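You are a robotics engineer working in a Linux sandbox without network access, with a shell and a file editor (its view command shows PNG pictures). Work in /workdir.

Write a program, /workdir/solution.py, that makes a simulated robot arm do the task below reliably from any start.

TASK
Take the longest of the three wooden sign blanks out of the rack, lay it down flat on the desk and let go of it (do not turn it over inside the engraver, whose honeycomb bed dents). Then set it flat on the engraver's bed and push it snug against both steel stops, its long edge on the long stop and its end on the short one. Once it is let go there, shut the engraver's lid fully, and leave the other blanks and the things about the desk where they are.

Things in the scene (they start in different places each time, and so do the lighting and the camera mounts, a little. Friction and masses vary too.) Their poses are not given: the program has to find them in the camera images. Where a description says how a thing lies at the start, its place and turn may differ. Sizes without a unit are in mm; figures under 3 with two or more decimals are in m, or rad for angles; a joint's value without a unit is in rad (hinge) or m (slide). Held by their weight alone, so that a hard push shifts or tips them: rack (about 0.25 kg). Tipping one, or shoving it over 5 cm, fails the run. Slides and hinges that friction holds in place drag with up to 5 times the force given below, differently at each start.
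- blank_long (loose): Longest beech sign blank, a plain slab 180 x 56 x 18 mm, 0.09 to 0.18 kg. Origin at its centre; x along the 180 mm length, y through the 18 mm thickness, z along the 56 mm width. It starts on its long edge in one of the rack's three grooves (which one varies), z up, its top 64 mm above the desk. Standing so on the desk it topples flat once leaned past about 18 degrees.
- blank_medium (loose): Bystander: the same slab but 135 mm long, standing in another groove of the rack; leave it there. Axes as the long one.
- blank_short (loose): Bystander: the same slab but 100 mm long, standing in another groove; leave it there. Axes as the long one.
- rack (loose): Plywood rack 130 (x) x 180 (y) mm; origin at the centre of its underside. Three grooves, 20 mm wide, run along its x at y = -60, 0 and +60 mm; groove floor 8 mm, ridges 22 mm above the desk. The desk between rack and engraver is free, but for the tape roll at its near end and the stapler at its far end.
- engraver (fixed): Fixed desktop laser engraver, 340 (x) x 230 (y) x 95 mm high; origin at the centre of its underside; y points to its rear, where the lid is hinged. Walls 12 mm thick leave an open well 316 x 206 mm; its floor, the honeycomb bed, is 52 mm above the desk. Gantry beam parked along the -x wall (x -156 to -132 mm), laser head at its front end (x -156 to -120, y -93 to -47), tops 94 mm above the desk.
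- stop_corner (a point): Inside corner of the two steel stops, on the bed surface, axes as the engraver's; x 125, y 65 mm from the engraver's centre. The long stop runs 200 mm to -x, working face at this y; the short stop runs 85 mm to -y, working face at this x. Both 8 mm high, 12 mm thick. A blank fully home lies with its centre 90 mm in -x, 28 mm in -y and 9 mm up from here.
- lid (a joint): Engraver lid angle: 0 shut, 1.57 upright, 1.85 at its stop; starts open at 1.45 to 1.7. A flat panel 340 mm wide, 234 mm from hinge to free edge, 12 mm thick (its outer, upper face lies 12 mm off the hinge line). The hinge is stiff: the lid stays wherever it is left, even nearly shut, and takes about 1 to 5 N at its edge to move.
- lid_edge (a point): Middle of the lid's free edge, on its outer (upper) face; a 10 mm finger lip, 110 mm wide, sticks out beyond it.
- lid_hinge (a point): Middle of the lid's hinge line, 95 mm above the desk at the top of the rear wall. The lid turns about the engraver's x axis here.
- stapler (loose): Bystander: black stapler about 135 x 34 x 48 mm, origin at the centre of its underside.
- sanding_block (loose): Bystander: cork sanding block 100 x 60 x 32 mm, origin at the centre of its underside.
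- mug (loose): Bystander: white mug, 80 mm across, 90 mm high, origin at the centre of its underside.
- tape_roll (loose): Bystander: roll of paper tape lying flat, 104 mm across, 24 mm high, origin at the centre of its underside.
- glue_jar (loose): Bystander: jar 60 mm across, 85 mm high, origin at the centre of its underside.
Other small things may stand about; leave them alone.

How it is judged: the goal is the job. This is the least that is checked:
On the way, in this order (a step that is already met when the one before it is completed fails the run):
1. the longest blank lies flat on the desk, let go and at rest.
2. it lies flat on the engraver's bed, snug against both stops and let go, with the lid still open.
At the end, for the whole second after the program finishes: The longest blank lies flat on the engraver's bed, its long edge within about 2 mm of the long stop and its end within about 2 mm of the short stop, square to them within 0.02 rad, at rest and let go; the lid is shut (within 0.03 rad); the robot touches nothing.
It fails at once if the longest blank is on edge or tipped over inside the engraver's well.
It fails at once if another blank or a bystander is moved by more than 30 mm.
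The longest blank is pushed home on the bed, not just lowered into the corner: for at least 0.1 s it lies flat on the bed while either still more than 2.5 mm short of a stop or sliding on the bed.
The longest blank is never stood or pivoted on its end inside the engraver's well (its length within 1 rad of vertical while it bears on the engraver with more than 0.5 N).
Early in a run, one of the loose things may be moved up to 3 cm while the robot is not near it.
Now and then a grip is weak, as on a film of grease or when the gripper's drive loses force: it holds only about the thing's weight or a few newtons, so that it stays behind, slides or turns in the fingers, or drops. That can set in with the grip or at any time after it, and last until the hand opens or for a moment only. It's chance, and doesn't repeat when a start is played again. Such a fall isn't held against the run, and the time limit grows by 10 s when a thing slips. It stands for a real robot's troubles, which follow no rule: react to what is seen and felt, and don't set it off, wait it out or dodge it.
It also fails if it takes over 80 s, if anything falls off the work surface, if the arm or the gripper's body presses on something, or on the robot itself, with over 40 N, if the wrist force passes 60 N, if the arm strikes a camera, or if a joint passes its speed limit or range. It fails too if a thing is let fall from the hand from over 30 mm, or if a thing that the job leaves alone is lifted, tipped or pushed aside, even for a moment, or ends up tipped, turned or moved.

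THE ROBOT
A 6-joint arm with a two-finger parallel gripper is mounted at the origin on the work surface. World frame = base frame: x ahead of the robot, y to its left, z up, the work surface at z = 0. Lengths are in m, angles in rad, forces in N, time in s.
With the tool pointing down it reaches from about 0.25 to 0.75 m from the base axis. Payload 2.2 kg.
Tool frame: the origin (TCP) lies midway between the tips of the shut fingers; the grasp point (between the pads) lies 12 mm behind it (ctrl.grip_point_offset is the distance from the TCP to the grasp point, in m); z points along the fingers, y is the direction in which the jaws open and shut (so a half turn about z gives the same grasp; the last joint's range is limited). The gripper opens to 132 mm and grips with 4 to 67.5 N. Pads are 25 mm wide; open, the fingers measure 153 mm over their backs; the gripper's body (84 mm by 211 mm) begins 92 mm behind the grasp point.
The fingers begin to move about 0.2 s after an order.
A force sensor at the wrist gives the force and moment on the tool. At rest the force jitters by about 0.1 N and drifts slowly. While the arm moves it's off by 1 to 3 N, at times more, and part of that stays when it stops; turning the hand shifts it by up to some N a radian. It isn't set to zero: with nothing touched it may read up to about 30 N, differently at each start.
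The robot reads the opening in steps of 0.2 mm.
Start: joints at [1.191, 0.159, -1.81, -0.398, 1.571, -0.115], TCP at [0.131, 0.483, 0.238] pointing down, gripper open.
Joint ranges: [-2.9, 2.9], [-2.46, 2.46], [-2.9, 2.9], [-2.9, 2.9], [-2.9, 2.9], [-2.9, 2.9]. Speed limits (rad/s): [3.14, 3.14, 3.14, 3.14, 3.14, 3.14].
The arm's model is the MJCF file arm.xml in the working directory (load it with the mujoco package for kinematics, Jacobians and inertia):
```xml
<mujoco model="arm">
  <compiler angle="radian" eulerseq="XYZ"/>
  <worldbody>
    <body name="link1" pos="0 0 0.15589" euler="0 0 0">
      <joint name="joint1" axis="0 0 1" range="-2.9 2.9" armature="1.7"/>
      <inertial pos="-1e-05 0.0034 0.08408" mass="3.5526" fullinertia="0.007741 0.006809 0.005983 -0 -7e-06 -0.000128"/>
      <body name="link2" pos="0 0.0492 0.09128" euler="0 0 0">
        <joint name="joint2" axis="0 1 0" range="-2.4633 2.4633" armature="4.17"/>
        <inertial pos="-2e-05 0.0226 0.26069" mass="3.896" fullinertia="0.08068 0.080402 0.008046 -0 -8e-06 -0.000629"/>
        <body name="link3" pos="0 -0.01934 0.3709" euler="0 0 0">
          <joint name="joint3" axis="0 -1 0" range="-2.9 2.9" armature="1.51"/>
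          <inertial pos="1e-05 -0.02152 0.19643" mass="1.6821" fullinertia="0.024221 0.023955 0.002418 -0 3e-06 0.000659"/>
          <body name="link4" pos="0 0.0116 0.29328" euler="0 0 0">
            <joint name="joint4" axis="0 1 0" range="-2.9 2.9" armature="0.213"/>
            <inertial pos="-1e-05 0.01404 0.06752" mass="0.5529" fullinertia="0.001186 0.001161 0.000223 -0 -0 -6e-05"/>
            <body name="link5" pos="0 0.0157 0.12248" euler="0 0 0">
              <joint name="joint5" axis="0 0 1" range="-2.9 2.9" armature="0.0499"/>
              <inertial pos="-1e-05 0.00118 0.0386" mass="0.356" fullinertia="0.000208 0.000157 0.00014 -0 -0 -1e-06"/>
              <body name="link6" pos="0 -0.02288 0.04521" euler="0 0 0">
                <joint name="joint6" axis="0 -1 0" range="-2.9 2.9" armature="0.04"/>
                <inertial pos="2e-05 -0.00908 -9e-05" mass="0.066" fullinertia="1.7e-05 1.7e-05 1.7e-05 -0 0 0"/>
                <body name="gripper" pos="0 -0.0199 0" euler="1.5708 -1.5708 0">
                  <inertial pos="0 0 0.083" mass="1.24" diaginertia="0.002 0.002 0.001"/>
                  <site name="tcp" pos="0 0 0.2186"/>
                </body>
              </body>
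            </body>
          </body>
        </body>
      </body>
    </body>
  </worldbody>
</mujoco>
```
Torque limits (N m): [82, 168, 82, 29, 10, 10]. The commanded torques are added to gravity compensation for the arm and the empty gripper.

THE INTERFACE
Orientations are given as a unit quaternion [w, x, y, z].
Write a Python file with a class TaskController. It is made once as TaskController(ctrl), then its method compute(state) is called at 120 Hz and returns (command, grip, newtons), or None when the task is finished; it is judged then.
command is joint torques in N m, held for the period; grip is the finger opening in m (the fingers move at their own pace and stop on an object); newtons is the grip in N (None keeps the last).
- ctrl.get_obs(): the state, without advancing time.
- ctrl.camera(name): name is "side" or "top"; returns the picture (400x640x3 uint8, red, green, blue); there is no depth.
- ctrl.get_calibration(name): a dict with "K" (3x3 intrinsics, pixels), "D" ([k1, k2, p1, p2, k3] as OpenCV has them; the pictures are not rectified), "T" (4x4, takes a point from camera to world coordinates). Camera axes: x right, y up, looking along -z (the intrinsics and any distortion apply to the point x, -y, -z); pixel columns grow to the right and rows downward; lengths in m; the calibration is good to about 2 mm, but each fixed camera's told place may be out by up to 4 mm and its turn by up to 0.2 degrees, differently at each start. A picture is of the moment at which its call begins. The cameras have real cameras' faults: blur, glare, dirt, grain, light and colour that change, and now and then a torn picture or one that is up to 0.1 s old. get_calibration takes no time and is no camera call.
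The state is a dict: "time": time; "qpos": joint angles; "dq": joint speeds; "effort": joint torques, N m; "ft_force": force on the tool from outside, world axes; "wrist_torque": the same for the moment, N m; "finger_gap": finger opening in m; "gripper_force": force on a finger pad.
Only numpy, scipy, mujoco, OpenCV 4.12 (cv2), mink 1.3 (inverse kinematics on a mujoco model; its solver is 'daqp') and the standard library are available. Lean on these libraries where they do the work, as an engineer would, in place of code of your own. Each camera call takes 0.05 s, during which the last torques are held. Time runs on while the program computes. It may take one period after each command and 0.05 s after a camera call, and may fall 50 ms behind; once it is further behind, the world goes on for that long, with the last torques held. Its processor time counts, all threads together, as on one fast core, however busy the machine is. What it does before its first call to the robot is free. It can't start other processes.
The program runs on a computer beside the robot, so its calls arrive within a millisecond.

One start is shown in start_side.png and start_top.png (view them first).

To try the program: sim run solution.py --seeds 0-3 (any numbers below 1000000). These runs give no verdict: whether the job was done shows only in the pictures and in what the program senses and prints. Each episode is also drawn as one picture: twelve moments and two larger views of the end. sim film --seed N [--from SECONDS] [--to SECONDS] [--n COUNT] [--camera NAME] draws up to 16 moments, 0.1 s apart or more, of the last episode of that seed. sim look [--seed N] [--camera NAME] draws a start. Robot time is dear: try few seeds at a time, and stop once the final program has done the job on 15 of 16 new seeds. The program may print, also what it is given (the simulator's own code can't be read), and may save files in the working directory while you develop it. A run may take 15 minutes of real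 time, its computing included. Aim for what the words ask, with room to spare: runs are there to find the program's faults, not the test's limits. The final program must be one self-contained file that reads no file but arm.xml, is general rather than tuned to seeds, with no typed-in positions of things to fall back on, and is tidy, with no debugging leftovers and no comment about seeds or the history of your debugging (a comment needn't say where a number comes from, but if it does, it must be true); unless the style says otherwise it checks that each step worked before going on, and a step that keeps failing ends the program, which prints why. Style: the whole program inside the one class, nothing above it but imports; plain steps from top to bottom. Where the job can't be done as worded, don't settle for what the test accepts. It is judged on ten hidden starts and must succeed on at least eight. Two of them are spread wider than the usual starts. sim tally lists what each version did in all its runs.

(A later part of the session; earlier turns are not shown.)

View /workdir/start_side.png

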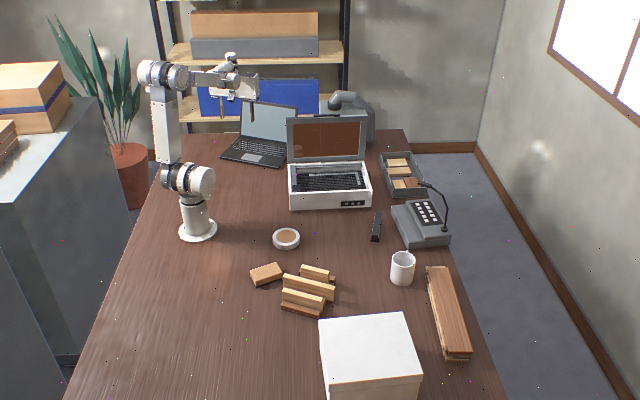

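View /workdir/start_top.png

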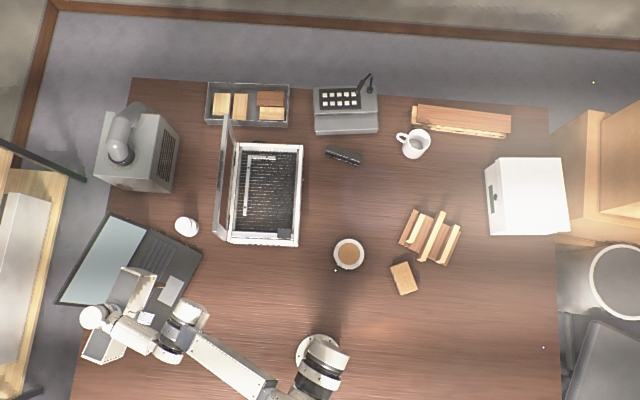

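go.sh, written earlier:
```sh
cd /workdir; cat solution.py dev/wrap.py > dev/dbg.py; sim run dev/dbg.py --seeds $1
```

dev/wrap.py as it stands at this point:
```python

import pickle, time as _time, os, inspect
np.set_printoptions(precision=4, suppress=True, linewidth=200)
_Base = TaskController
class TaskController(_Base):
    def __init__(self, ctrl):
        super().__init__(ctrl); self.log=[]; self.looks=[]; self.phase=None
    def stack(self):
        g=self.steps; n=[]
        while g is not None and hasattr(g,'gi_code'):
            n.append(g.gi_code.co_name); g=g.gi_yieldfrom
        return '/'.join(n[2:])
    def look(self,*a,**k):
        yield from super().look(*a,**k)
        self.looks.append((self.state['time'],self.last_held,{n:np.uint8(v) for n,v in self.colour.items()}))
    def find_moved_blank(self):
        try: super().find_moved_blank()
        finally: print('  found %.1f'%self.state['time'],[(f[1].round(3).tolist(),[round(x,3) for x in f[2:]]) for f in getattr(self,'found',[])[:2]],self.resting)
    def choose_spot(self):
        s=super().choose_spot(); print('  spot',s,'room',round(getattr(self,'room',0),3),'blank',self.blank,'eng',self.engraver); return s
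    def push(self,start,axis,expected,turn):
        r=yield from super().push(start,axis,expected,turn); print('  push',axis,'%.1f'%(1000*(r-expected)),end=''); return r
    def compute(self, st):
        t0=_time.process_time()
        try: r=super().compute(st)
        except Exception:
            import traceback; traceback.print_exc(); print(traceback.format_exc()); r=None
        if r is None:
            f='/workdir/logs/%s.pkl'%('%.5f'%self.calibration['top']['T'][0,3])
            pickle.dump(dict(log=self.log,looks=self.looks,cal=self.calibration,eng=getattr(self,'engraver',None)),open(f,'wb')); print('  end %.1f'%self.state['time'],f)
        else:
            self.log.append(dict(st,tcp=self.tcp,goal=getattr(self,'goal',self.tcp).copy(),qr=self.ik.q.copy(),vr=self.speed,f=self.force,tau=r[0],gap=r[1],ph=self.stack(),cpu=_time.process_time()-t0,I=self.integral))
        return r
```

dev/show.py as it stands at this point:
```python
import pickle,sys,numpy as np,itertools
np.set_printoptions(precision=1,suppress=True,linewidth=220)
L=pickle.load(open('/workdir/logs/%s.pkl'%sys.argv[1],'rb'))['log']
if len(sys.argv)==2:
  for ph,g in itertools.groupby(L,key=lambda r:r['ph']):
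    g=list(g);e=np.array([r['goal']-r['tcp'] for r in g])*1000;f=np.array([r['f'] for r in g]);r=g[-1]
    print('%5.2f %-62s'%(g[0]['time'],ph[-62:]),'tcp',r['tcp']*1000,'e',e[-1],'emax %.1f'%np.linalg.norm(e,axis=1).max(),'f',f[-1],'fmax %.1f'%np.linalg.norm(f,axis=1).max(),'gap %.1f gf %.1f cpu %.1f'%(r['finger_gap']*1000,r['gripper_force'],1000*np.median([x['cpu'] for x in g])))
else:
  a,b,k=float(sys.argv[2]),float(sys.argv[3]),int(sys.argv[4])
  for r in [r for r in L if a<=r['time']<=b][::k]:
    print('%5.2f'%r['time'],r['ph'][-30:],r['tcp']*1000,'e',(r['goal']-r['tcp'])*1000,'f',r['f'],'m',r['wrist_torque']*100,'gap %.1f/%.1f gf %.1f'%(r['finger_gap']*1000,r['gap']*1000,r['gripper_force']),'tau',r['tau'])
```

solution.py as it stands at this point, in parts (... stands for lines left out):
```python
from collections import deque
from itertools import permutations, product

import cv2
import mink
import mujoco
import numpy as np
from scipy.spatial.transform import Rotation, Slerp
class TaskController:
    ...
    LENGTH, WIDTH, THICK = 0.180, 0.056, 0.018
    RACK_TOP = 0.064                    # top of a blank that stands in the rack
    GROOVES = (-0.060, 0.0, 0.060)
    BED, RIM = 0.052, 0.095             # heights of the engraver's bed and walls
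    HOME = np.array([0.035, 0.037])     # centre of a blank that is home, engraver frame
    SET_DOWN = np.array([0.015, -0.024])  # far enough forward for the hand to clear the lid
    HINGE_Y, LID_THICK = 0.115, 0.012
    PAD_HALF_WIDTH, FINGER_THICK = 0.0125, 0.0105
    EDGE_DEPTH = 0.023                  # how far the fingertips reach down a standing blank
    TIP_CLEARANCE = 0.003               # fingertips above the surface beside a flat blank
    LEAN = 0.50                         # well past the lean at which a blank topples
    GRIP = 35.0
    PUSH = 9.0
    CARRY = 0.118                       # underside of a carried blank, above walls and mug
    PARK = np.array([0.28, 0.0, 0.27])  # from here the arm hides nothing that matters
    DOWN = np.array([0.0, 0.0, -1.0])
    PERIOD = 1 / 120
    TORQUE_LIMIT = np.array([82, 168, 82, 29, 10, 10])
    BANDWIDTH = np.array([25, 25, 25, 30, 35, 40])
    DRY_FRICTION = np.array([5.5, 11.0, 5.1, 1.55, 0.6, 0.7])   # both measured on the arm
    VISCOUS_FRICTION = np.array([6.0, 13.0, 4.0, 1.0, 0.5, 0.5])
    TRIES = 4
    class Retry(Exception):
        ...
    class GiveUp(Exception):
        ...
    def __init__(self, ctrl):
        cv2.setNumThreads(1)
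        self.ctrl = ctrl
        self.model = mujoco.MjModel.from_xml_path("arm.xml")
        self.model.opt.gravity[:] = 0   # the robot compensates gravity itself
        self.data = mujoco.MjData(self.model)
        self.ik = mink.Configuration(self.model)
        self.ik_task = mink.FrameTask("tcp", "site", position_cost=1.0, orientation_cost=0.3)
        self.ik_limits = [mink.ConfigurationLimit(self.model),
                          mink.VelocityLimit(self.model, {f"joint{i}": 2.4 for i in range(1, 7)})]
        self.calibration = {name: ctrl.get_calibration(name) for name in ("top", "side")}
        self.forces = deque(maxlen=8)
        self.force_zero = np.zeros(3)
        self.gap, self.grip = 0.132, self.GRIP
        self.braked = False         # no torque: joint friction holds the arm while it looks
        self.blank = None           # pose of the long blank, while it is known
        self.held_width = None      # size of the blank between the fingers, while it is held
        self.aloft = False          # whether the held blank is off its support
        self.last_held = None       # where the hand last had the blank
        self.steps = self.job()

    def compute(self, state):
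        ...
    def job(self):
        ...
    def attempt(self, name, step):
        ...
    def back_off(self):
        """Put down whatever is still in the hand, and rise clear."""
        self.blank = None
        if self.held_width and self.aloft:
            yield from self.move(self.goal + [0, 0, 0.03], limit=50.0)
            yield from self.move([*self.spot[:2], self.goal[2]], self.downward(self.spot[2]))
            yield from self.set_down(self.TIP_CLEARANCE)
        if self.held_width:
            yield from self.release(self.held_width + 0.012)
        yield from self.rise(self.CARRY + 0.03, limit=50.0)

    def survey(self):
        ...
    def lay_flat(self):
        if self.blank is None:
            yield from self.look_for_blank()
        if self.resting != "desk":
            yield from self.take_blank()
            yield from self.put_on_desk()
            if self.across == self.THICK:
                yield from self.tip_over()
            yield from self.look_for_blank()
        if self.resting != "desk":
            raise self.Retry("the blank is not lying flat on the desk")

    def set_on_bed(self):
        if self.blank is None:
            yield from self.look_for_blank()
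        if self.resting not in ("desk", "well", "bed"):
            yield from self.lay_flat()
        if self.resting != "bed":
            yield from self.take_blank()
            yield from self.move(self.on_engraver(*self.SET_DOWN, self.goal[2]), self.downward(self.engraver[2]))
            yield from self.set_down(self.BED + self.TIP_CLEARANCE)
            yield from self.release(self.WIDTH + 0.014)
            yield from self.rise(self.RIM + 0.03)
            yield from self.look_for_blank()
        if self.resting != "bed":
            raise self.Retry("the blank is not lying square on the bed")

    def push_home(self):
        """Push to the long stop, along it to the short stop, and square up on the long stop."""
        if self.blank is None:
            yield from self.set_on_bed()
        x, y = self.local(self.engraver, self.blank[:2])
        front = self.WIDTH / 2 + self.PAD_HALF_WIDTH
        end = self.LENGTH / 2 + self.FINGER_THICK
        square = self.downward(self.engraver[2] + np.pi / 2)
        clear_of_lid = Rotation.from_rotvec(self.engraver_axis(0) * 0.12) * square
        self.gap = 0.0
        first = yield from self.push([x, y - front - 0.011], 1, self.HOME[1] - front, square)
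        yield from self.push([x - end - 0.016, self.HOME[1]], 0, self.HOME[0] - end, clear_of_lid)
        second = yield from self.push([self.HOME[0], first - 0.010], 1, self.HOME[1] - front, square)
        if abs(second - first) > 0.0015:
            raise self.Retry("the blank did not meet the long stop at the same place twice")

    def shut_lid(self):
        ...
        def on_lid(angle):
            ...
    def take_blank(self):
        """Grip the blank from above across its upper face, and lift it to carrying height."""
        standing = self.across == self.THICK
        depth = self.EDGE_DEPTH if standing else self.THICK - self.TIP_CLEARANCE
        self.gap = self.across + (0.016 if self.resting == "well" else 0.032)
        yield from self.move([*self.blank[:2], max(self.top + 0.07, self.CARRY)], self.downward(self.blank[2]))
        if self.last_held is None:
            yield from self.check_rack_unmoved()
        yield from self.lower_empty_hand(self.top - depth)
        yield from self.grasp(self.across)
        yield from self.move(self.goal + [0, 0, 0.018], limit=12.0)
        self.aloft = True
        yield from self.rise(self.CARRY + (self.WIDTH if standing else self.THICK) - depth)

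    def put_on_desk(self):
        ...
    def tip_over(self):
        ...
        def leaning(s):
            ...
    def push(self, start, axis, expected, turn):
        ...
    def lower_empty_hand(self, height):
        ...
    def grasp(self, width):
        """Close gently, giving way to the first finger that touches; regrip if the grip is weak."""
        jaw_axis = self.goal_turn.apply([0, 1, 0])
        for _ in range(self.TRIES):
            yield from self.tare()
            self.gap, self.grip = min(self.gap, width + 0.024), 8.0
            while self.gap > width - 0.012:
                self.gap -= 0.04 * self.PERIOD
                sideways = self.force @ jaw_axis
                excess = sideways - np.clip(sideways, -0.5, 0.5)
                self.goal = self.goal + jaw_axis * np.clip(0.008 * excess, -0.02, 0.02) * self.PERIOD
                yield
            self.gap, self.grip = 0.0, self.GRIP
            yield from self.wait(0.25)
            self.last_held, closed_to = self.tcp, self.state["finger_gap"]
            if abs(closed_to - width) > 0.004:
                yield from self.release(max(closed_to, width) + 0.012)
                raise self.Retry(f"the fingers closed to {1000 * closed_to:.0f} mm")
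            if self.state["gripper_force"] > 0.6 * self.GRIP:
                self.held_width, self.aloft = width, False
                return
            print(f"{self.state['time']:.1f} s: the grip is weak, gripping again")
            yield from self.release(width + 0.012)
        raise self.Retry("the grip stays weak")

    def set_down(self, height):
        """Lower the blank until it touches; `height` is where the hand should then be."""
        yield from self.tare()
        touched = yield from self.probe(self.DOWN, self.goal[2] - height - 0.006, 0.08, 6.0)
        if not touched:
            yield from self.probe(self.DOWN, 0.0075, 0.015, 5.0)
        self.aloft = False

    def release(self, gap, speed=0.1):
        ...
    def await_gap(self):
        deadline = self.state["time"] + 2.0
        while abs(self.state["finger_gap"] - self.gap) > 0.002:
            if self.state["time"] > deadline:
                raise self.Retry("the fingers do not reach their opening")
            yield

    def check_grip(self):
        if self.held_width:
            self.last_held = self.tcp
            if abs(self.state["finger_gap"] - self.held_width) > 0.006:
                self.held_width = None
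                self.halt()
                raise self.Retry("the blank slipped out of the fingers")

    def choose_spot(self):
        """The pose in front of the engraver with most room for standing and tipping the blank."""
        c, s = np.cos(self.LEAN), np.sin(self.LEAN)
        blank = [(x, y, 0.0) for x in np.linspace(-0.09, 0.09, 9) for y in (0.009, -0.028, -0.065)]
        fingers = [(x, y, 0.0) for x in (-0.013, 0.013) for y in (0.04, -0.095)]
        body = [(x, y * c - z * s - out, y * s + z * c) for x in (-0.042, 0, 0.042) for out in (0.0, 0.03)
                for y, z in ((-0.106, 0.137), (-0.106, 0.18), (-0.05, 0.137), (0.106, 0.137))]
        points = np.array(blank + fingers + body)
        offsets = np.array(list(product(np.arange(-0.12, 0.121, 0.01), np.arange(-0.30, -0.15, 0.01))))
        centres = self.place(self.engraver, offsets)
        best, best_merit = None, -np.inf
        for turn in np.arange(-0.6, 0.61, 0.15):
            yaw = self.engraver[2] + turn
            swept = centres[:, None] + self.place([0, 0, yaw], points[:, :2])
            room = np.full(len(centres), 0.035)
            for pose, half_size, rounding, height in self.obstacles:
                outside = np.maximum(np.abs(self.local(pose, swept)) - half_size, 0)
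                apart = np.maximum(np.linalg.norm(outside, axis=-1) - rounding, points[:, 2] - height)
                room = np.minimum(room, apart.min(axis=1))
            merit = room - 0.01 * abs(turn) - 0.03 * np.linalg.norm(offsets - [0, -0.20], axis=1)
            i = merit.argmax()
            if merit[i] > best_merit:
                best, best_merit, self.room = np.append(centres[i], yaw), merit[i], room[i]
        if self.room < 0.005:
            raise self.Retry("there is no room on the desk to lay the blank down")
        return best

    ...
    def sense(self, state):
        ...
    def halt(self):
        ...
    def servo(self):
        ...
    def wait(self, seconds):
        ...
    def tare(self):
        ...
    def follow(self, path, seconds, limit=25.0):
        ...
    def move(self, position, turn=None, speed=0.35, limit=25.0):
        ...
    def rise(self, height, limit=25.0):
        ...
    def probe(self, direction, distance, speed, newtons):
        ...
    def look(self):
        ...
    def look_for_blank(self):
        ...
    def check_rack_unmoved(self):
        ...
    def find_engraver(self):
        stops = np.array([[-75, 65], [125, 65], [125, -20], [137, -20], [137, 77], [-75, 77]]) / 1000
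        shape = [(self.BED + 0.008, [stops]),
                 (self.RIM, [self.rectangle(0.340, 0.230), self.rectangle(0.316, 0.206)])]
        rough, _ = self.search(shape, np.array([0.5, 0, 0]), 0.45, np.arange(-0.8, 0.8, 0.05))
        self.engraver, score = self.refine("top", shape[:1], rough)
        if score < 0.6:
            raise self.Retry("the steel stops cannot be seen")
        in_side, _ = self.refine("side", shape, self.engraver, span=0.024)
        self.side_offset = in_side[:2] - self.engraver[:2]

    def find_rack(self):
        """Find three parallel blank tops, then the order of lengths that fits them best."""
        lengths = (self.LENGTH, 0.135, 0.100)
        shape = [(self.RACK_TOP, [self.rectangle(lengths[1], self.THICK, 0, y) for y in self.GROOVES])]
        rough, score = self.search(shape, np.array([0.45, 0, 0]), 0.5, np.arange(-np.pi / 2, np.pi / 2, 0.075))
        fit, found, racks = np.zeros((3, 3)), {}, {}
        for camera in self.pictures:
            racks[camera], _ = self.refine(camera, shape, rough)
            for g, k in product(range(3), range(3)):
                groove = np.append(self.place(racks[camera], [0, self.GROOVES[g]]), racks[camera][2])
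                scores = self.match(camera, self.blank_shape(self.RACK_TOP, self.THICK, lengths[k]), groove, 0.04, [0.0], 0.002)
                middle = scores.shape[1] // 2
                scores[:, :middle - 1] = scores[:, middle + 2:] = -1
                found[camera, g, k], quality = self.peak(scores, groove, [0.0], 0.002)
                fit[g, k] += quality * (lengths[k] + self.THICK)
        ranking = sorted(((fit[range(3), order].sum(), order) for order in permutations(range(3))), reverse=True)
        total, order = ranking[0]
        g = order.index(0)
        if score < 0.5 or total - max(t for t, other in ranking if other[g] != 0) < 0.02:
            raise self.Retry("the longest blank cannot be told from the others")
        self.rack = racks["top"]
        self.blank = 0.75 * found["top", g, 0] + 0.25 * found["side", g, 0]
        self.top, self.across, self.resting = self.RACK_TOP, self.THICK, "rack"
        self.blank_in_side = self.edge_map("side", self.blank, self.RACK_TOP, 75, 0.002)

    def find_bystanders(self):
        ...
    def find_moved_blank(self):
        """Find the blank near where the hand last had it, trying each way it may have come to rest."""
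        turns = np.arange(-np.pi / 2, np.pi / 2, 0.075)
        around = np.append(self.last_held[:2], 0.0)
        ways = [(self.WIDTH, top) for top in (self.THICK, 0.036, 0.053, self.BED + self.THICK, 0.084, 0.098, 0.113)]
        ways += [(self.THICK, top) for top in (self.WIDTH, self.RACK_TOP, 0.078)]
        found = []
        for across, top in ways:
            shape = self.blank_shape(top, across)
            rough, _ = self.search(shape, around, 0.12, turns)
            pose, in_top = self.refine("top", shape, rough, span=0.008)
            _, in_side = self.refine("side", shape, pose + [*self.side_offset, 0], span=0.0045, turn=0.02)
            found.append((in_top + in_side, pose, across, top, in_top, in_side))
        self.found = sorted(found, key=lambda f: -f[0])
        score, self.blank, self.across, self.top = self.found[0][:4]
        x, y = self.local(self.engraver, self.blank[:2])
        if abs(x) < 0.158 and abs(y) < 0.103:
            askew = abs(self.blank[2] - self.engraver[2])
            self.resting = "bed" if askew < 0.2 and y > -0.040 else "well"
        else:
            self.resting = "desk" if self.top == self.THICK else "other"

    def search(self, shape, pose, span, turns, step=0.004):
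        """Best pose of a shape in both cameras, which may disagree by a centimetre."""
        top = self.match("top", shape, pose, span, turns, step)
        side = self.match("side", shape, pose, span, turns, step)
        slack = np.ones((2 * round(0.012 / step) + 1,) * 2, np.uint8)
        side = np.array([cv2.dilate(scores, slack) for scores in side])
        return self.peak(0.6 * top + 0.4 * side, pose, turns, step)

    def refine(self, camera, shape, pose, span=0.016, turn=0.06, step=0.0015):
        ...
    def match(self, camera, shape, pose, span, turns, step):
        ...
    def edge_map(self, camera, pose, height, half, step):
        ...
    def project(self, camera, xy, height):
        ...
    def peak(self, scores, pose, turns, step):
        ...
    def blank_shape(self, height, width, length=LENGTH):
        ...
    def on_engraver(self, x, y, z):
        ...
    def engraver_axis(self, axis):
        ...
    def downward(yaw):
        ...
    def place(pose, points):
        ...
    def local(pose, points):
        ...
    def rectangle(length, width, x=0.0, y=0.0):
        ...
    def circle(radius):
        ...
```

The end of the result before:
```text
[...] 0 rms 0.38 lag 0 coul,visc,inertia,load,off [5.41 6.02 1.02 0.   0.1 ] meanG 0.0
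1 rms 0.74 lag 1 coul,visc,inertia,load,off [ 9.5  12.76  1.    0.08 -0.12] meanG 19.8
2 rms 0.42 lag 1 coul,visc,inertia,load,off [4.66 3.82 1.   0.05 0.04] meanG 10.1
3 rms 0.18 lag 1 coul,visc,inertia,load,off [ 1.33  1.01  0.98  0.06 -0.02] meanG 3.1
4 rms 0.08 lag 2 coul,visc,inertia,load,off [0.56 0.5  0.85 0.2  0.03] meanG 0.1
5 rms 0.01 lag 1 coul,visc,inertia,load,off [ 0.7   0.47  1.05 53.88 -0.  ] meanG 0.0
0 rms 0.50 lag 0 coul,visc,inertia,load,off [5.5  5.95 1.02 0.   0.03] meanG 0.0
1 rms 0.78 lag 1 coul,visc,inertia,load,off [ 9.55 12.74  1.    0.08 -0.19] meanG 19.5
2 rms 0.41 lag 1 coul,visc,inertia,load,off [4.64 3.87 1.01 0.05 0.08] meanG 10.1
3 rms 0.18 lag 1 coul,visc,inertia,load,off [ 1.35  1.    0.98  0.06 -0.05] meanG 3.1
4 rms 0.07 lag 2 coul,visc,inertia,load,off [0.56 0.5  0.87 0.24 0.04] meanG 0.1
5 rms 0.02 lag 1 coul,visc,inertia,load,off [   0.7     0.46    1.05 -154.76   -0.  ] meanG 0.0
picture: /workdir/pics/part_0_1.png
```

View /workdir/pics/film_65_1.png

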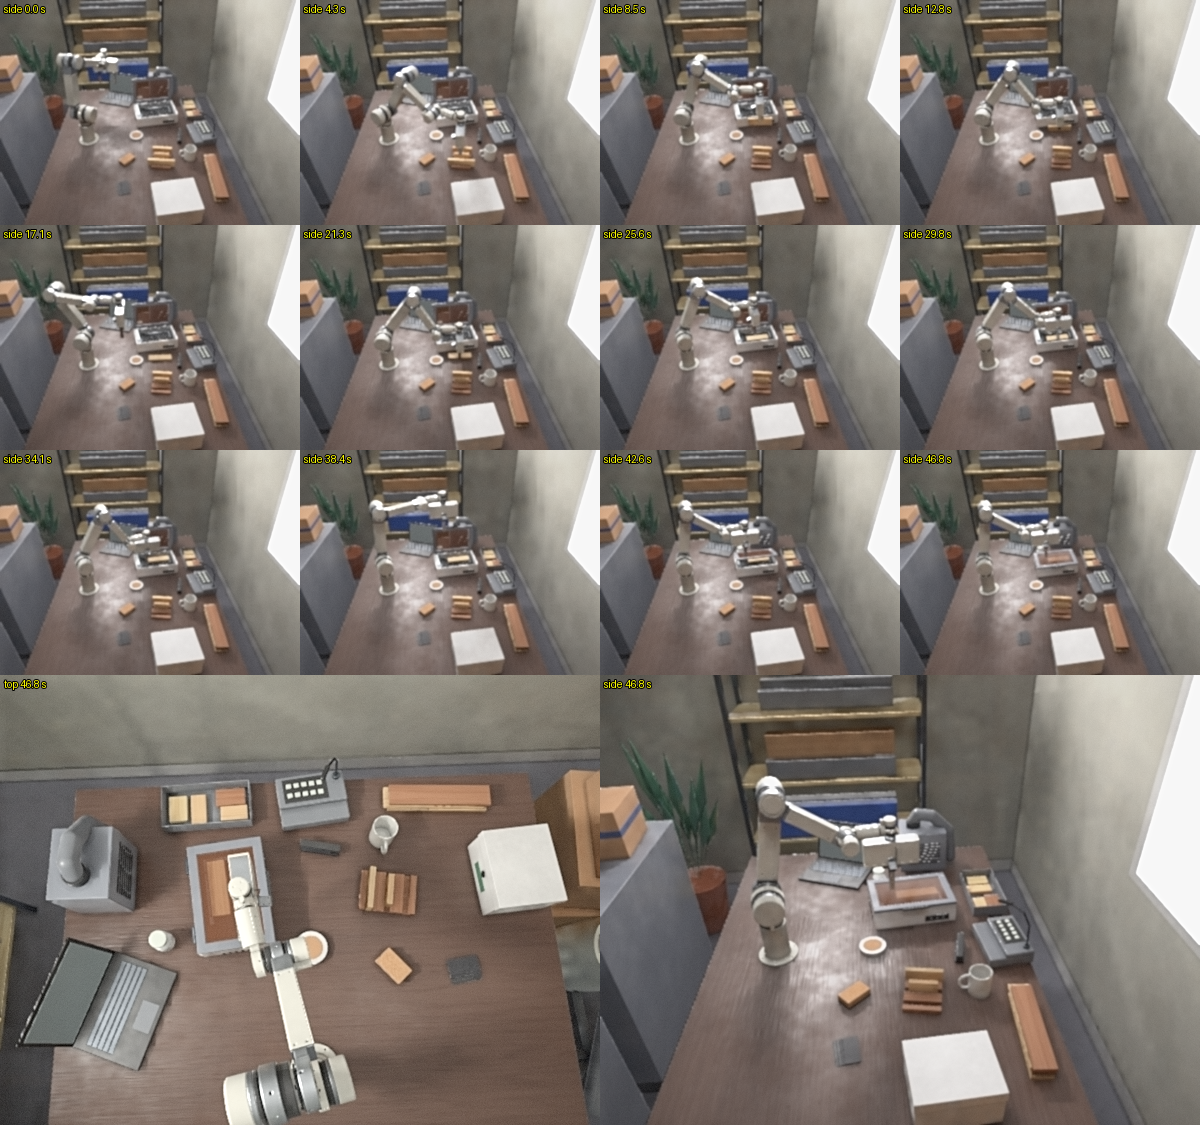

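```bash
cd /workdir; python3 - <<'E'
s=open('solution.py').read()
def rep(a,b):
    global s
    assert s.count(a)==1,a
    s=s.replace(a,b)
rep('''        if self.held_width and self.aloft:
            yield from self.move(self.goal + [0, 0, 0.03], limit=50.0)
            yield from self.move([*self.spot[:2], self.goal[2]], self.downward(self.spot[2]))
            yield from self.set_down(self.TIP_CLEARANCE)
        if self.held_width:
            yield from self.release(self.held_width + 0.012)
''','''        if self.held_width and self.aloft:
            yield from self.rise(self.CARRY, limit=50.0)
            yield from self.put_on_desk()
        elif self.held_width:
            yield from self.probe(self.DOWN, 0.014, 0.02, 4.0)
            yield from self.release(self.held_width + 0.012)
''')
rep('''            yield from self.take_blank()
            yield from self.move(self.on_engraver''','''            yield from self.take_blank()
            self.require_firm_grip()
            yield from self.move(self.on_engraver''')
rep('''        yield from self.move(self.goal + [0, 0, 0.018], limit=12.0)
''','''        yield from self.move(self.goal + [0, 0, 0.012], limit=12.0)
        self.require_firm_grip()
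''')
rep('''            if self.state["gripper_force"] > 0.6 * self.GRIP:
''','''            if self.grip_is_firm():
''')
rep('''    def check_grip(self):''','''    def grip_is_firm(self):
        return self.state["gripper_force"] > 0.6 * self.GRIP

    def require_firm_grip(self):
        if not self.grip_is_firm():
            raise self.Retry("the grip has gone weak")

    def check_grip(self):''')
rep('''        if not touched:
            yield from self.probe(self.DOWN, 0.0075, 0.015, 5.0)
''','''        if not touched and not (yield from self.probe(self.DOWN, 0.025, 0.012, 4.0)):
            raise self.Retry("the blank touched nothing where it should have")
''')
rep("y - front - 0.011]","y - front - 0.013]")
rep('''        in_side, _ = self.refine("side", shape, self.engraver, span=0.024)
        self.side_offset = in_side[:2] - self.engraver[:2]
''','''        in_side, score = self.refine("side", shape, self.engraver, span=0.024)
        if score > 0.4:     # make the cameras agree, trusting the nearer, steeper one more
            apart = in_side[:2] - self.engraver[:2]
            self.calibration["top"]["T"][:2, 3] += 0.3 * apart
            self.calibration["side"]["T"][:2, 3] -= 0.7 * apart
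            self.engraver[:2] += 0.3 * apart
''')
rep("{name: ctrl.get_calibration(name) for","{name: deepcopy(ctrl.get_calibration(name)) for")
rep("from itertools","from copy import deepcopy\nfrom itertools")
rep('''        self.blank = 0.75 * found["top", g, 0] + 0.25 * found["side", g, 0]
''','''        self.blank = 0.6 * found["top", g, 0] + 0.4 * found["side", g, 0]
        self.other_blanks = np.array([found["top", i, k][:2] for i, k in enumerate(order) if k])
''')
rep("offsets - [0, -0.20]","offsets - [0, -0.22]")
a=s.index('        found = []\n        for across'); b=s.index('    def search')
s=s[:a]+'''        found = []
        for across, top in ways:
            shape = self.blank_shape(top, across)
            rough, _ = self.search(shape, around, 0.14, turns, slack=0.004)
            pose, in_top = self.refine("top", shape, rough, span=0.008)
            _, in_side = self.refine("side", shape, pose, span=0.0045, turn=0.02)
            in_engraver = np.all(np.abs(self.local(self.engraver, pose[:2])) < [0.170, 0.115])
            is_other_blank = across == self.THICK and np.linalg.norm(self.other_blanks - pose[:2], axis=1).min() < 0.03
            if not is_other_blank and not (in_engraver and (top < self.BED + self.THICK or across == self.THICK)):
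                found.append((in_top + in_side, pose, across, top, in_engraver, in_top, in_side))
        self.found = sorted(found, key=lambda f: -f[0])
        if not found or self.found[0][0] < 1.3:
            raise self.Retry("the blank cannot be seen")
        _, self.blank, self.across, self.top, in_engraver = self.found[0][:5]
        if in_engraver:
            room_to_push = self.local(self.engraver, self.blank[:2])[1] > -0.036
            square = abs(self.blank[2] - self.engraver[2]) < 0.2
            self.resting = "bed" if self.top == self.BED + self.THICK and square and room_to_push else "well"
        else:
            self.resting = "desk" if self.top == self.THICK else "other"

'''+s[b:]
rep('''    def search(self, shape, pose, span, turns, step=0.004):
        """Best pose of a shape in both cameras, which may disagree by a centimetre."""''','''    def search(self, shape, pose, span, turns, slack=0.012, step=0.004):
        """Best pose of a shape in both cameras, which may disagree by `slack`."""''')
rep('''        slack = np.ones((2 * round(0.012 / step) + 1,) * 2, np.uint8)
        side = np.array([cv2.dilate(scores, slack) for scores in side])''','''        window = np.ones((2 * round(slack / step) + 1,) * 2, np.uint8)
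        side = np.array([cv2.dilate(scores, window) for scores in side])''')
open('solution.py','w').write(s)
w=open('dev/wrap.py').read()
w=w.replace("[round(x,3) for x in f[2:]]","[round(float(x),3) for x in f[2:]]")
w=w.replace("            pickle.dump(","""            H=[l for l in self.log if l['held']]
            weak=[round(l['time'],2) for l in H if l['gripper_force']<21]
            if weak: print('  WEAK',weak[0],weak[-1],len(weak),'min %.1f'%min(l['gripper_force'] for l in H))
            import itertools
            print('  touch',[round(1000*float(list(g)[-1]['tcp'][2]),1) for k,g in itertools.groupby(self.log,key=lambda l:'set_down' in l['ph']) if k],'grasp fmax',[round(max(float(np.linalg.norm(l['f'][:2])) for l in g),1) for k,g in itertools.groupby(self.log,key=lambda l:l['ph'].endswith(('grasp','grasp/wait'))) if k],'lid fmax %.1f'%max([np.linalg.norm(l['f']) for l in self.log if l['ph'].startswith('shut_lid/follow')]+[0]))
            pickle.dump(""").replace("I=self.integral","held=self.held_width")
open('dev/wrap.py','w').write(w)
E
bash dev/go.sh 5-12 | grep -v drawn
```

```text
seed 5: ran (48.46 s, 1.28 s of it while the program computed)
  peaks (forces smoothed over 0.04 s; joint_speed as a share of its limit): {'wrist_N': 11.91, 'joint_speed': 0.71}
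  printed:
      spot [ 0.5362  0.0358 -0.06  ] room 0.035 blank [ 0.3294 -0.283  -0.5308] eng [ 0.5482  0.2354 -0.06  ]
    12.2 s: the grip is weak, gripping again
      found 18.3 [([0.535, 0.0, -0.061], [0.056, 0.018, 0.0, 1.184, 1.005]), ([0.531, 0.0, -0.061], [0.056, 0.036, 0.0, 1.232, 0.474])] desk
      found 27.8 [([0.562, 0.211, -0.061], [0.056, 0.07, 1.0, 1.166, 0.956]), ([0.558, 0.208, -0.061], [0.056, 0.084, 1.0, 1.211, 0.555])] bed
      push 1 0.2  push 0 1.1  push 1 0.3Done: the blank is home and the lid is shut.
      touch [33.1, 55.3] grasp fmax [4.1, 0.3, 0.5, 0.8] lid fmax 7.6
      end 47.0 /workdir/logs/0.21852.pkl
seed 6: ran (46.91 s, 1.28 s of it while the program computed)
  peaks (forces smoothed over 0.04 s; joint_speed as a share of its limit): {'wrist_N': 12.94, 'joint_speed': 0.71}
  printed:
      spot [0.5372 0.0003 0.57  ] room 0.035 blank [ 0.4754 -0.2535 -0.0908] eng [ 0.5335  0.2105 -0.03  ]
      found 16.6 [([0.557, -0.033, 0.574], [0.056, 0.018, 0.0, 1.21, 1.058]), ([0.55, -0.032, 0.574], [0.056, 0.053, 0.0, 1.238, 0.186])] desk
      found 26.1 [([0.548, 0.183, -0.026], [0.056, 0.07, 1.0, 1.143, 0.952]), ([0.545, 0.182, -0.026], [0.056, 0.084, 1.0, 1.173, 0.289])] bed
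      push 1 1.8  push 0 1.4  push 1 1.7Done: the blank is home and the lid is shut.
      WEAK 7.95 8.04 12 min 8.9
      touch [35.7, 55.0] grasp fmax [0.6, 0.9, 2.6] lid fmax 7.4
      end 45.4 /workdir/logs/0.24788.pkl
seed 7: ran (47.33 s, 1.25 s of it while the program computed)
  peaks (forces smoothed over 0.04 s; joint_speed as a share of its limit): {'wrist_N': 12.49, 'joint_speed': 0.71}
  printed:
      spot [0.5266 0.0106 0.    ] room 0.035 blank [ 0.5872 -0.2517  0.1482] eng [0.5366 0.2306 0.    ]
      found 16.9 [([0.525, -0.028, -0.006], [0.056, 0.018, 0.0, 1.22, 1.086]), ([0.513, -0.026, 0.004], [0.056, 0.07, 0.0, 1.176, 0.287])] desk
      found 26.4 [([0.552, 0.204, 0.014], [0.056, 0.07, 1.0, 1.182, 1.013]), ([0.548, 0.202, 0.014], [0.056, 0.084, 1.0, 1.199, 0.361])] bed
      push 1 1.8  push 0 3.3  push 1 2.0Done: the blank is home and the lid is shut.
      touch [33.1, 55.2] grasp fmax [0.4, 0.7, 2.3] lid fmax 6.6
      end 45.8 /workdir/logs/0.20598.pkl
seed 8: ran (48.37 s, 1.32 s of it while the program computed)
  peaks (forces smoothed over 0.04 s; joint_speed as a share of its limit): {'wrist_N': 13.37, 'joint_speed': 0.71}
  printed:
      spot [0.5376 0.02   0.07  ] room 0.035 blank [ 0.5069 -0.4504 -0.1928] eng [0.5222 0.2395 0.07  ]
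      found 17.7 [([0.54, -0.022, 0.069], [0.056, 0.018, 0.0, 1.209, 1.103]), ([0.532, -0.021, 0.069], [0.056, 0.053, 0.0, 1.206, 0.228])] desk
      found 27.2 [([0.539, 0.211, 0.069], [0.056, 0.07, 1.0, 1.184, 1.007]), ([0.534, 0.207, 0.069], [0.056, 0.098, 1.0, 1.198, 0.309])] bed
      push 1 5.0  push 0 1.2  push 1 5.1Done: the blank is home and the lid is shut.
      touch [32.6, 55.0] grasp fmax [4.9, 0.7, 4.3] lid fmax 6.6
      end 46.8 /workdir/logs/0.23989.pkl
seed 9: ran (48.48 s, 1.24 s of it while the program computed)
  peaks (forces smoothed over 0.04 s; joint_speed as a share of its limit): {'wrist_N': 13.03, 'joint_speed': 0.71}
  printed:
      spot [ 0.5484 -0.0006 -0.53  ] room 0.035 blank [ 0.5524 -0.2973 -0.1118] eng [0.5537 0.2103 0.07  ]
    12.3 s: the grip is weak, gripping again
      found 18.4 [([0.528, -0.029, -0.531], [0.056, 0.018, 0.0, 1.088, 1.097]), ([0.521, -0.028, -0.531], [0.056, 0.053, 0.0, 1.235, 0.116])] desk
      found 27.9 [([0.572, 0.189, 0.069], [0.056, 0.07, 1.0, 1.008, 1.006]), ([0.568, 0.187, 0.069], [0.056, 0.084, 1.0, 1.089, 0.299])] bed
      push 1 -0.7  push 0 -0.8  push 1 -0.7Done: the blank is home and the lid is shut.
      touch [32.9, 55.1] grasp fmax [4.0, 0.9, 1.0, 1.1] lid fmax 6.9
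      end 47.0 /workdir/logs/0.21399.pkl
seed 10: ran (47.28 s, 1.32 s of it while the program computed)
  peaks (forces smoothed over 0.04 s; joint_speed as a share of its limit): {'wrist_N': 14.13, 'joint_speed': 0.71}
  printed:
      spot [ 0.5355 -0.0018 -0.1   ] room 0.035 blank [ 0.4687 -0.3738 -0.1258] eng [ 0.5565  0.2071 -0.1   ]
      found 17.2 [([0.531, -0.036, -0.101], [0.056, 0.018, 0.0, 1.212, 1.115]), ([0.524, -0.035, -0.101], [0.056, 0.053, 0.0, 1.225, 0.234])] desk
      found 26.7 [([0.571, 0.183, -0.101], [0.056, 0.07, 1.0, 1.185, 1.01]), ([0.568, 0.182, -0.101], [0.056, 0.084, 1.0, 1.194, 0.216])] bed
      push 1 -1.4  push 0 1.1  push 1 -1.2Done: the blank is home and the lid is shut.
      touch [33.0, 55.2] grasp fmax [2.5, 0.5, 0.6] lid fmax 6.9
      end 45.8 /workdir/logs/0.24417.pkl
seed 11: ran (47.18 s, 1.25 s of it while the program computed)
  peaks (forces smoothed over 0.04 s; joint_speed as a share of its limit): {'wrist_N': 13.48, 'joint_speed': 0.71}
  printed:
      spot [ 0.5406  0.0149 -0.13  ] room 0.035 blank [ 0.3665 -0.3231 -0.0188] eng [ 0.507  0.221 -0.13 ]
      found 17.0 [([0.536, -0.021, -0.136], [0.056, 0.018, 0.0, 1.124, 1.061]), ([0.523, -0.02, -0.136], [0.056, 0.07, 0.0, 1.172, 0.217])] desk
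      found 26.4 [([0.517, 0.197, -0.136], [0.056, 0.07, 1.0, 0.995, 0.943]), ([0.514, 0.194, -0.136], [0.056, 0.084, 1.0, 1.076, 0.382])] bed
      push 1 -0.2  push 0 5.1  push 1 -0.2Done: the blank is home and the lid is shut.
      touch [33.1, 55.2] grasp fmax [0.5, 0.3, 1.4] lid fmax 6.8
      end 45.6 /workdir/logs/0.21811.pkl
seed 12: ran (47.53 s, 1.28 s of it while the program computed)
  peaks (forces smoothed over 0.04 s; joint_speed as a share of its limit): {'wrist_N': 11.93, 'joint_speed': 0.71}
  printed:
      spot [ 0.5089  0.0325 -0.08  ] room 0.035 blank [ 0.541  -0.3931 -0.0928] eng [ 0.5157  0.2426 -0.08  ]
      found 17.4 [([0.504, -0.003, -0.081], [0.056, 0.018, 0.0, 1.167, 1.025]), ([0.497, -0.002, -0.081], [0.056, 0.053, 0.0, 1.189, 0.242])] desk
      found 26.8 [([0.53, 0.217, -0.081], [0.056, 0.07, 1.0, 1.151, 0.984]), ([0.526, 0.217, -0.081], [0.056, 0.084, 1.0, 1.18, 0.6])] bed
      push 1 0.1  push 0 3.4  push 1 0.0Done: the blank is home and the lid is shut.
      touch [33.0, 55.2] grasp fmax [1.8, 0.5, 0.8] lid fmax 7.3
      end 46.0 /workdir/logs/0.22593.pkl
8 run
```

```bash
cd /workdir; cat > dev/moved.py <<'E'
import sys,os,glob,pickle; sys.path.insert(0,'/workdir'); os.chdir('/workdir')
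from solution import *
np.set_printoptions(precision=1,suppress=True,linewidth=220)
for f in (['logs/%s.pkl'%a for a in sys.argv[1:]] or sorted(glob.glob('logs/*.pkl'),key=os.path.getmtime)[1:]):
    d=pickle.load(open(f,'rb'))
    class C:
        def get_calibration(s,n): return d['cal'][n]
    t=TaskController(C());t.engraver=d['eng']
    def use(i):
        t.colour={n:np.float32(v) for n,v in d['looks'][i][2].items()};t.pictures={n:v@np.float32([.2,.5,.3]) for n,v in t.colour.items()}
    use(0);t.find_rack();t.find_bystanders();use(0)
    items={'b%d'%i:(np.append(p,t.blank[2]),.064) for i,p in enumerate(t.other_blanks)}
    items.update({n:(o[0],o[3]) for n,o in zip(('tape','mug','stap'),t.obstacles[2:])})
    ref={n:t.edge_map('top',p,z,60,.001)[:] if n[0]!='b' else t.edge_map('top',p,z,80,.001)[62:-62] for n,(p,z) in items.items()}
    line=f[5:12]
    for i in [1,len(d['looks'])-1]:
        use(i);line+=' | t%.0f'%d['looks'][i][0]
        for n,(p,z) in items.items():
            now=t.edge_map('top',p,z,100,.001) if n[0]!='b' else t.edge_map('top',p,z,120,.001)[62:-62]
            r=cv2.minMaxLoc(cv2.matchTemplate(now,ref[n],cv2.TM_CCORR_NORMED));line+=' %s %3d %3d'%(n,r[3][0]-40,r[3][1]-40)
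    print(line)
E
python3 dev/moved.py; python3 dev/show.py 0.23989 6.1 7.4 3 | cut -c1-5,27-150
```

```text
0.21022 | t2 b0   0   0 b1   0   0 tape   0   0 mug   0   0 stap   0   0 | t27 b0   0   0 b1   0   0 tape   0   0 mug   0   0 stap   0   0
0.23252 | t2 b0   0   0 b1   0   0 tape   0   0 mug   0   0 stap   0   0 | t27 b0   0   0 b1   0   0 tape   0   0 mug   0   0 stap   0   0
0.21925 | t2 b0   0   0 b1   0   0 tape   0   0 mug   0   0 stap   0   0 | t27 b0   0   0 b1   0   0 tape   0   0 mug   0   0 stap   1   0
0.20958 | t2 b0   0   0 b1   0   0 tape   0   0 mug   0   0 stap   0   0 | t27 b0   0   0 b1   0   0 tape   0   0 mug   0   0 stap   0   0
0.23989 | t2 b0   0   0 b1   0   0 tape   1   0 mug   0   0 stap   0   0 | t27 b0   0   0 b1   0   0 tape   1   0 mug   0   0 stap   0   0
0.24788 | t2 b0   0   0 b1   0   0 tape   0   0 mug   0   0 stap   0   0 | t26 b0   0   0 b1   0   0 tape   0   0 mug   0   0 stap   0   0
0.20598 | t2 b0   0   0 b1   0   0 tape   0   0 mug   0   0 stap   0   0 | t26 b0   0   0 b1   0   0 tape   0   0 mug   0   0 stap   0   0
0.21852 | t2 b0   0   0 b1   0   0 tape   0   0 mug   0   0 stap   0   0 | t28 b0   0   0 b1   0   0 tape   0   0 mug   0   0 stap   0   0
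0.21811 | t2 b0   0   0 b1   0   0 tape   0   0 mug   0   0 stap   0   0 | t26 b0   0   0 b1   0   0 tape   0   0 mug   0   0 stap   0   0
0.24417 | t2 b0   0   0 b1   0   0 tape   0   0 mug   0   0 stap   0   0 | t27 b0   0   0 b1   0   0 tape   0   0 mug   0   0 stap   0   0
0.22593 | t2 b0   0   0 b1   0   0 tape   1   0 mug   0   0 stap   0   0 | t27 b0   0   0 b1   0   0 tape   1   0 mug   0   0 stap   0   0
0.21399 | t2 b0  -1   0 b1   0   0 tape   0   0 mug   0   0 stap   1   1 | t28 b0  -1   0 b1  -1   0 tape   0   0 mug   0   0 stap  25  -1
 6.10grasp [ 507.1 -450.3   41.2] e [-0.2 -0.1 -0.2] f [-0.3 -0.3  0.1] m [ 2.8  4.  -0.4] gap 43.3/31.0 gf 0.0 tau [-4.4  3.  -3
 6.12grasp [ 507.1 -450.3   41.2] e [-0.2 -0.2 -0.2] f [-0.  -0.2  0.1] m [3.4 4.3 0. ] gap 41.3/30.0 gf 0.0 tau [-4.6  3.  -3.1 
 6.15grasp [ 507.2 -450.3   41.1] e [-0.3 -0.2 -0.1] f [-0.1 -0.2  0.1] m [ 3.7  4.  -0.5] gap 39.8/29.0 gf 0.0 tau [-4.6  2.7 -3
 6.17grasp [ 507.1 -450.3   41.1] e [-0.2 -0.1 -0.1] f [ 0.  -0.2  0.1] m [ 2.4  3.  -1.1] gap 38.6/28.0 gf 0.0 tau [-4.5  3.  -3
 6.20grasp [ 507.1 -450.3   41.2] e [-0.2 -0.1 -0.2] f [-0.1 -0.2  0.2] m [ 3.7  3.5 -0.8] gap 37.4/27.0 gf 0.0 tau [-4.5  3.  -3
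 6.22grasp [ 507.1 -450.3   41.2] e [-0.2 -0.1 -0.2] f [-0.1 -0.3  0.1] m [ 2.9  3.8 -0.5] gap 36.2/26.0 gf 0.0 tau [-4.6  3.2 -3
 6.25grasp [ 507.2 -450.3   41.1] e [-0.3 -0.2 -0.1] f [-0.2 -0.4  0.1] m [ 3.   4.3 -0.6] gap 35.1/25.0 gf 0.0 tau [-4.6  3.  -3
 6.28grasp [ 507.2 -450.3   41.1] e [-0.3 -0.2 -0.1] f [-0.2 -0.4  0.1] m [ 3.   2.9 -0.8] gap 34.1/24.0 gf 0.0 tau [-4.6  3.1 -3
 6.30grasp [ 507.2 -450.3   41.2] e [-0.3 -0.1 -0.2] f [-0.1 -0.2  0.2] m [ 2.7  3.7 -1.2] gap 33.0/23.0 gf 0.0 tau [-4.6  3.1 -3
 6.33grasp [ 507.1 -450.3   41.1] e [-0.2 -0.2 -0.1] f [-0.1 -0.2  0.3] m [ 4.   4.3 -1. ] gap 32.2/22.0 gf 0.0 tau [-4.6  3.  -3
 6.35grasp [ 507.2 -450.3   41.2] e [-0.3 -0.1 -0.2] f [ 0.  -0.2  0.1] m [ 2.8  4.1 -0.7] gap 31.1/21.0 gf 0.0 tau [-4.5  3.1 -3
 6.38grasp [ 507.2 -450.3   41.1] e [-0.3 -0.2 -0.1] f [-0.1 -0.3  0.1] m [ 2.9  4.9 -0.1] gap 30.1/20.0 gf 0.0 tau [-4.6  3.1 -3
 6.40grasp [ 507.2 -450.3   41.2] e [-0.3 -0.1 -0.2] f [ 0.  -0.2  0.1] m [ 2.7  4.1 -0.7] gap 29.1/19.0 gf 0.0 tau [-4.5  3.3 -3
 6.42grasp [ 507.2 -450.3   41.2] e [-0.3 -0.2 -0.2] f [-0.1 -0.2  0.2] m [ 3.7  3.6 -0.8] gap 28.0/18.0 gf 0.0 tau [-4.5  3.2 -3
 6.45grasp [ 507.1 -450.3   41.1] e [-0.2 -0.1 -0.1] f [-0.1 -0.2  0.1] m [ 3.1  4.2 -0.1] gap 27.0/17.0 gf 0.0 tau [-4.5  3.1 -3
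 6.47grasp [ 507.1 -450.3   41.1] e [-0.2 -0.1 -0.1] f [-0.  -0.2  0.3] m [ 3.1  2.9 -1.4] gap 26.1/16.0 gf 0.0 tau [-4.5  3.1 -4
 6.50grasp [ 507.2 -450.3   41.2] e [-0.3 -0.1 -0.2] f [-0.1 -0.3  0.1] m [ 3.4  4.1 -0.9] gap 25.1/15.0 gf 0.0 tau [-4.6  3.3 -4
 6.53grasp [ 507.2 -450.3   41.2] e [-0.3 -0.2 -0.2] f [ 0.1 -0.3  0.1] m [ 3.3  4.3 -0.6] gap 24.0/14.0 gf 0.0 tau [-4.7  3.5 -3
 6.55grasp [ 507.2 -450.3   41.2] e [-0.3 -0.2 -0.2] f [0.1 0.3 0.3] m [18.2  2.  -0.1] gap 23.0/13.0 gf 0.3 tau [-4.7  3.5 -4.  
 6.58grasp [ 507.2 -450.3   41.2] e [-0.3 -0.2 -0.2] f [0.3 0.4 0.5] m [18.4 -0.2 -0.7] gap 22.1/12.0 gf 0.3 tau [-4.8  3.6 -3.9 
 6.60grasp [ 507.2 -450.3   41.2] e [-0.3 -0.2 -0.2] f [0.  0.  0.5] m [14.7  0.7 -0.6] gap 21.1/11.0 gf 0.3 tau [-4.5  3.8 -4.  
 6.62grasp [ 507.2 -450.3   41.2] e [-0.3 -0.2 -0.2] f [0.1 0.4 0.5] m [15.8  1.1 -0.1] gap 20.1/10.0 gf 0.3 tau [-4.7  3.4 -4.  
 6.65grasp [ 507.2 -450.3   41.2] e [-0.3 -0.2 -0.2] f [-0.1 -0.   0.6] m [15.2  3.4  2.5] gap 19.0/9.0 gf 2.1 tau [-4.7  3.4 -4.
 6.67grasp [ 507.2 -450.1   41.1] e [-0.3 -0.2 -0.1] f [0.4 1.9 0.7] m [59.8 -6.   6.2] gap 18.7/8.0 gf 7.8 tau [ 2.9 -9.9 -7.  -
 6.70grasp [ 507.2 -450.    40.9] e [-0.2  0.1  0.1] f [1.5 2.9 2.1] m [ 84.5 -31.    4.7] gap 18.7/7.0 gf 7.9 tau [  4.8 -13.1  
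 6.72grasp [ 507.2 -449.7   40.8] e [-0.1  0.3  0.2] f [1.5 2.5 2.9] m [ 72.7 -23.3   5. ] gap 18.5/6.0 gf 7.9 tau [  5.4 -12.   
 6.75grasp/wait [ 507.2 -449.4   40.6] e [-0.   0.1  0.4] f [2.  3.8 1.3] m [ 93.9 -24.   10.1] gap 18.0/0.0 gf 35.1 tau [-1.2 -2
 6.78grasp/wait [ 507.1 -449.4   40.6] e [0.  0.1 0.4] f [0.5 3.6 0.9] m [ 69.8 -14.8   7.9] gap 18.0/0.0 gf 34.6 tau [-1.2 -3.6 
 6.80grasp/wait [ 507.  -449.6   40.6] e [0.1 0.3 0.4] f [-0.2  1.  -0.3] m [43.  -3.7  5.5] gap 18.0/0.0 gf 34.6 tau [-0.4 -3.9 
 6.83grasp/wait [ 507.  -449.5   40.6] e [0.1 0.2 0.4] f [ 0.1  0.8 -1. ] m [15.4  4.8  0.6] gap 18.0/0.0 gf 34.6 tau [-0.9 -4.2 
 6.85grasp/wait [ 507.  -449.6   40.6] e [0.1 0.3 0.4] f [ 0.2  0.5 -1.3] m [26.3 -9.6  2.7] gap 18.0/0.0 gf 34.6 tau [-0.4 -4.4 
 6.88grasp/wait [ 507.  -449.5   40.6] e [0.1 0.2 0.4] f [ 0.2  0.3 -1.2] m [14.1  1.9  1.9] gap 18.0/0.0 gf 34.6 tau [-0.7 -4.6 
 6.90grasp/wait [ 507.  -449.6   40.6] e [0.1 0.3 0.4] f [ 0.4  0.4 -1.1] m [22.  -7.   1.8] gap 18.0/0.0 gf 34.6 tau [-0.4 -4.7 
 6.92grasp/wait [ 507.  -449.5   40.6] e [0.1 0.2 0.4] f [ 0.2  0.6 -1.1] m [16.4 -1.3  1.9] gap 18.0/0.0 gf 34.6 tau [-0.6 -5.  
 6.95grasp/wait [ 507.  -449.5   40.6] e [0.1 0.2 0.4] f [ 0.5  0.5 -1.3] m [19.7 -4.6  3.1] gap 18.0/0.0 gf 34.6 tau [-0.3 -5.3 
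 6.97grasp/wait [ 507.  -449.5   40.6] e [0.1 0.2 0.4] f [ 0.4  0.6 -1.1] m [18.1 -2.3  1.6] gap 18.0/0.0 gf 34.6 tau [-0.3 -5.3 
 7.00ove/follow [ 507.  -449.5   40.6] e [0.1 0.2 0.5] f [ 0.5  0.6 -1.2] m [18.7 -4.   2.2] gap 18.0/0.0 gf 34.6 tau [ -0.2 -14.
 7.03ove/follow [ 506.9 -449.5   40.6] e [0.2 0.2 0.9] f [ 1.3 -0.3 -1.7] m [ -6.7 -11.4  -0.5] gap 18.0/0.0 gf 34.6 tau [ -0.1 -
 7.05ove/follow [ 506.5 -449.2   41. ] e [ 0.6 -0.1  1.7] f [ 0.1  0.4 -4.3] m [ 0.6  8.  -1.2] gap 18.0/0.0 gf 34.6 tau [  0.5 -
 7.08ove/follow [ 506.4 -448.9   42.5] e [ 0.8 -0.4  2.2] f [ 0.2  0.3 -4.5] m [ 4.3  6.  -1.7] gap 18.0/0.0 gf 34.6 tau [  0.2 -
 7.10ove/follow [ 506.3 -448.8   44.8] e [ 0.8 -0.5  2.2] f [-0.2  0.9 -2.8] m [ 6.2  2.7 -1.1] gap 18.0/0.0 gf 34.6 tau [  0.  -
 7.12ove/follow [ 506.2 -448.8   47.3] e [ 0.9 -0.5  2. ] f [-0.3  0.5 -1.7] m [ 1.3  7.  -0.6] gap 18.0/0.0 gf 34.6 tau [ 0.3 -9
 7.15ove/follow [ 506.3 -448.8   49.7] e [ 0.8 -0.5  1.6] f [-0.1  0.2 -0. ] m [ 2.9  3.7 -1.2] gap 18.0/0.0 gf 34.6 tau [ 0.  -2
 7.17ove/follow [ 506.4 -448.9   51.5] e [ 0.8 -0.4  1. ] f [0.2 0.2 0.7] m [ 3.1  3.  -1. ] gap 18.0/0.0 gf 34.6 tau [ 0.1  0.1 
 7.20ove/follow [ 506.4 -449.    52.3] e [ 0.8 -0.3  0.7] f [-0.4 -0.1  0.1] m [ 0.4  4.3 -2.3] gap 18.0/0.0 gf 34.6 tau [ 0.4 -1
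 7.22ove/follow [ 506.4 -448.9   52.4] e [ 0.7 -0.4  0.6] f [ 0.  -0.4 -0.5] m [-4.3 -4.6 -1.6] gap 18.0/0.0 gf 34.6 tau [ 0.3 -2
 7.25ove/follow [ 506.2 -448.8   52.1] e [ 0.9 -0.5  1. ] f [-0.5  0.2 -3.4] m [ 8.5  9.7 -1.8] gap 18.0/0.0 gf 34.6 tau [  0.7 -
 7.28ove/follow [ 506.3 -448.9   52.4] e [ 0.8 -0.4  1.2] f [ 0.2 -0.3 -3.5] m [-0.7  3.2 -1.2] gap 18.0/0.0 gf 34.6 tau [  0.8 -
 7.30ove/follow [ 506.4 -449.    53.1] e [ 0.7 -0.4  1.5] f [ 0.3 -0.  -4.1] m [ 1.8  3.9 -1.6] gap 18.0/0.0 gf 34.6 tau [  0.7 -
 7.33ove/follow [ 506.4 -449.    54.5] e [ 0.7 -0.3  1.7] f [ 0.7 -0.2 -4.5] m [ 1.8  3.5 -1. ] gap 18.0/0.0 gf 34.6 tau [  0.8 -
 7.35ove/follow [ 506.5 -449.1   56.7] e [ 0.6 -0.2  2. ] f [-0.1 -0.1 -4.6] m [ 1.3  4.  -0.3] gap 18.0/0.0 gf 34.6 tau [  0.9 -
 7.38ove/follow [ 506.5 -449.1   59.7] e [ 0.6 -0.2  2.2] f [-0.4 -0.2 -4.8] m [ 2.3  2.9 -1.4] gap 18.0/0.0 gf 34.6 tau [  0.9 -
 7.40ove/follow [ 506.6 -449.2   63.6] e [ 0.5 -0.2  2.3] f [-1.2 -0.2 -4.6] m [ 1.9  3.4 -0.8] gap 18.0/0.0 gf 34.6 tau [  1.  -
```

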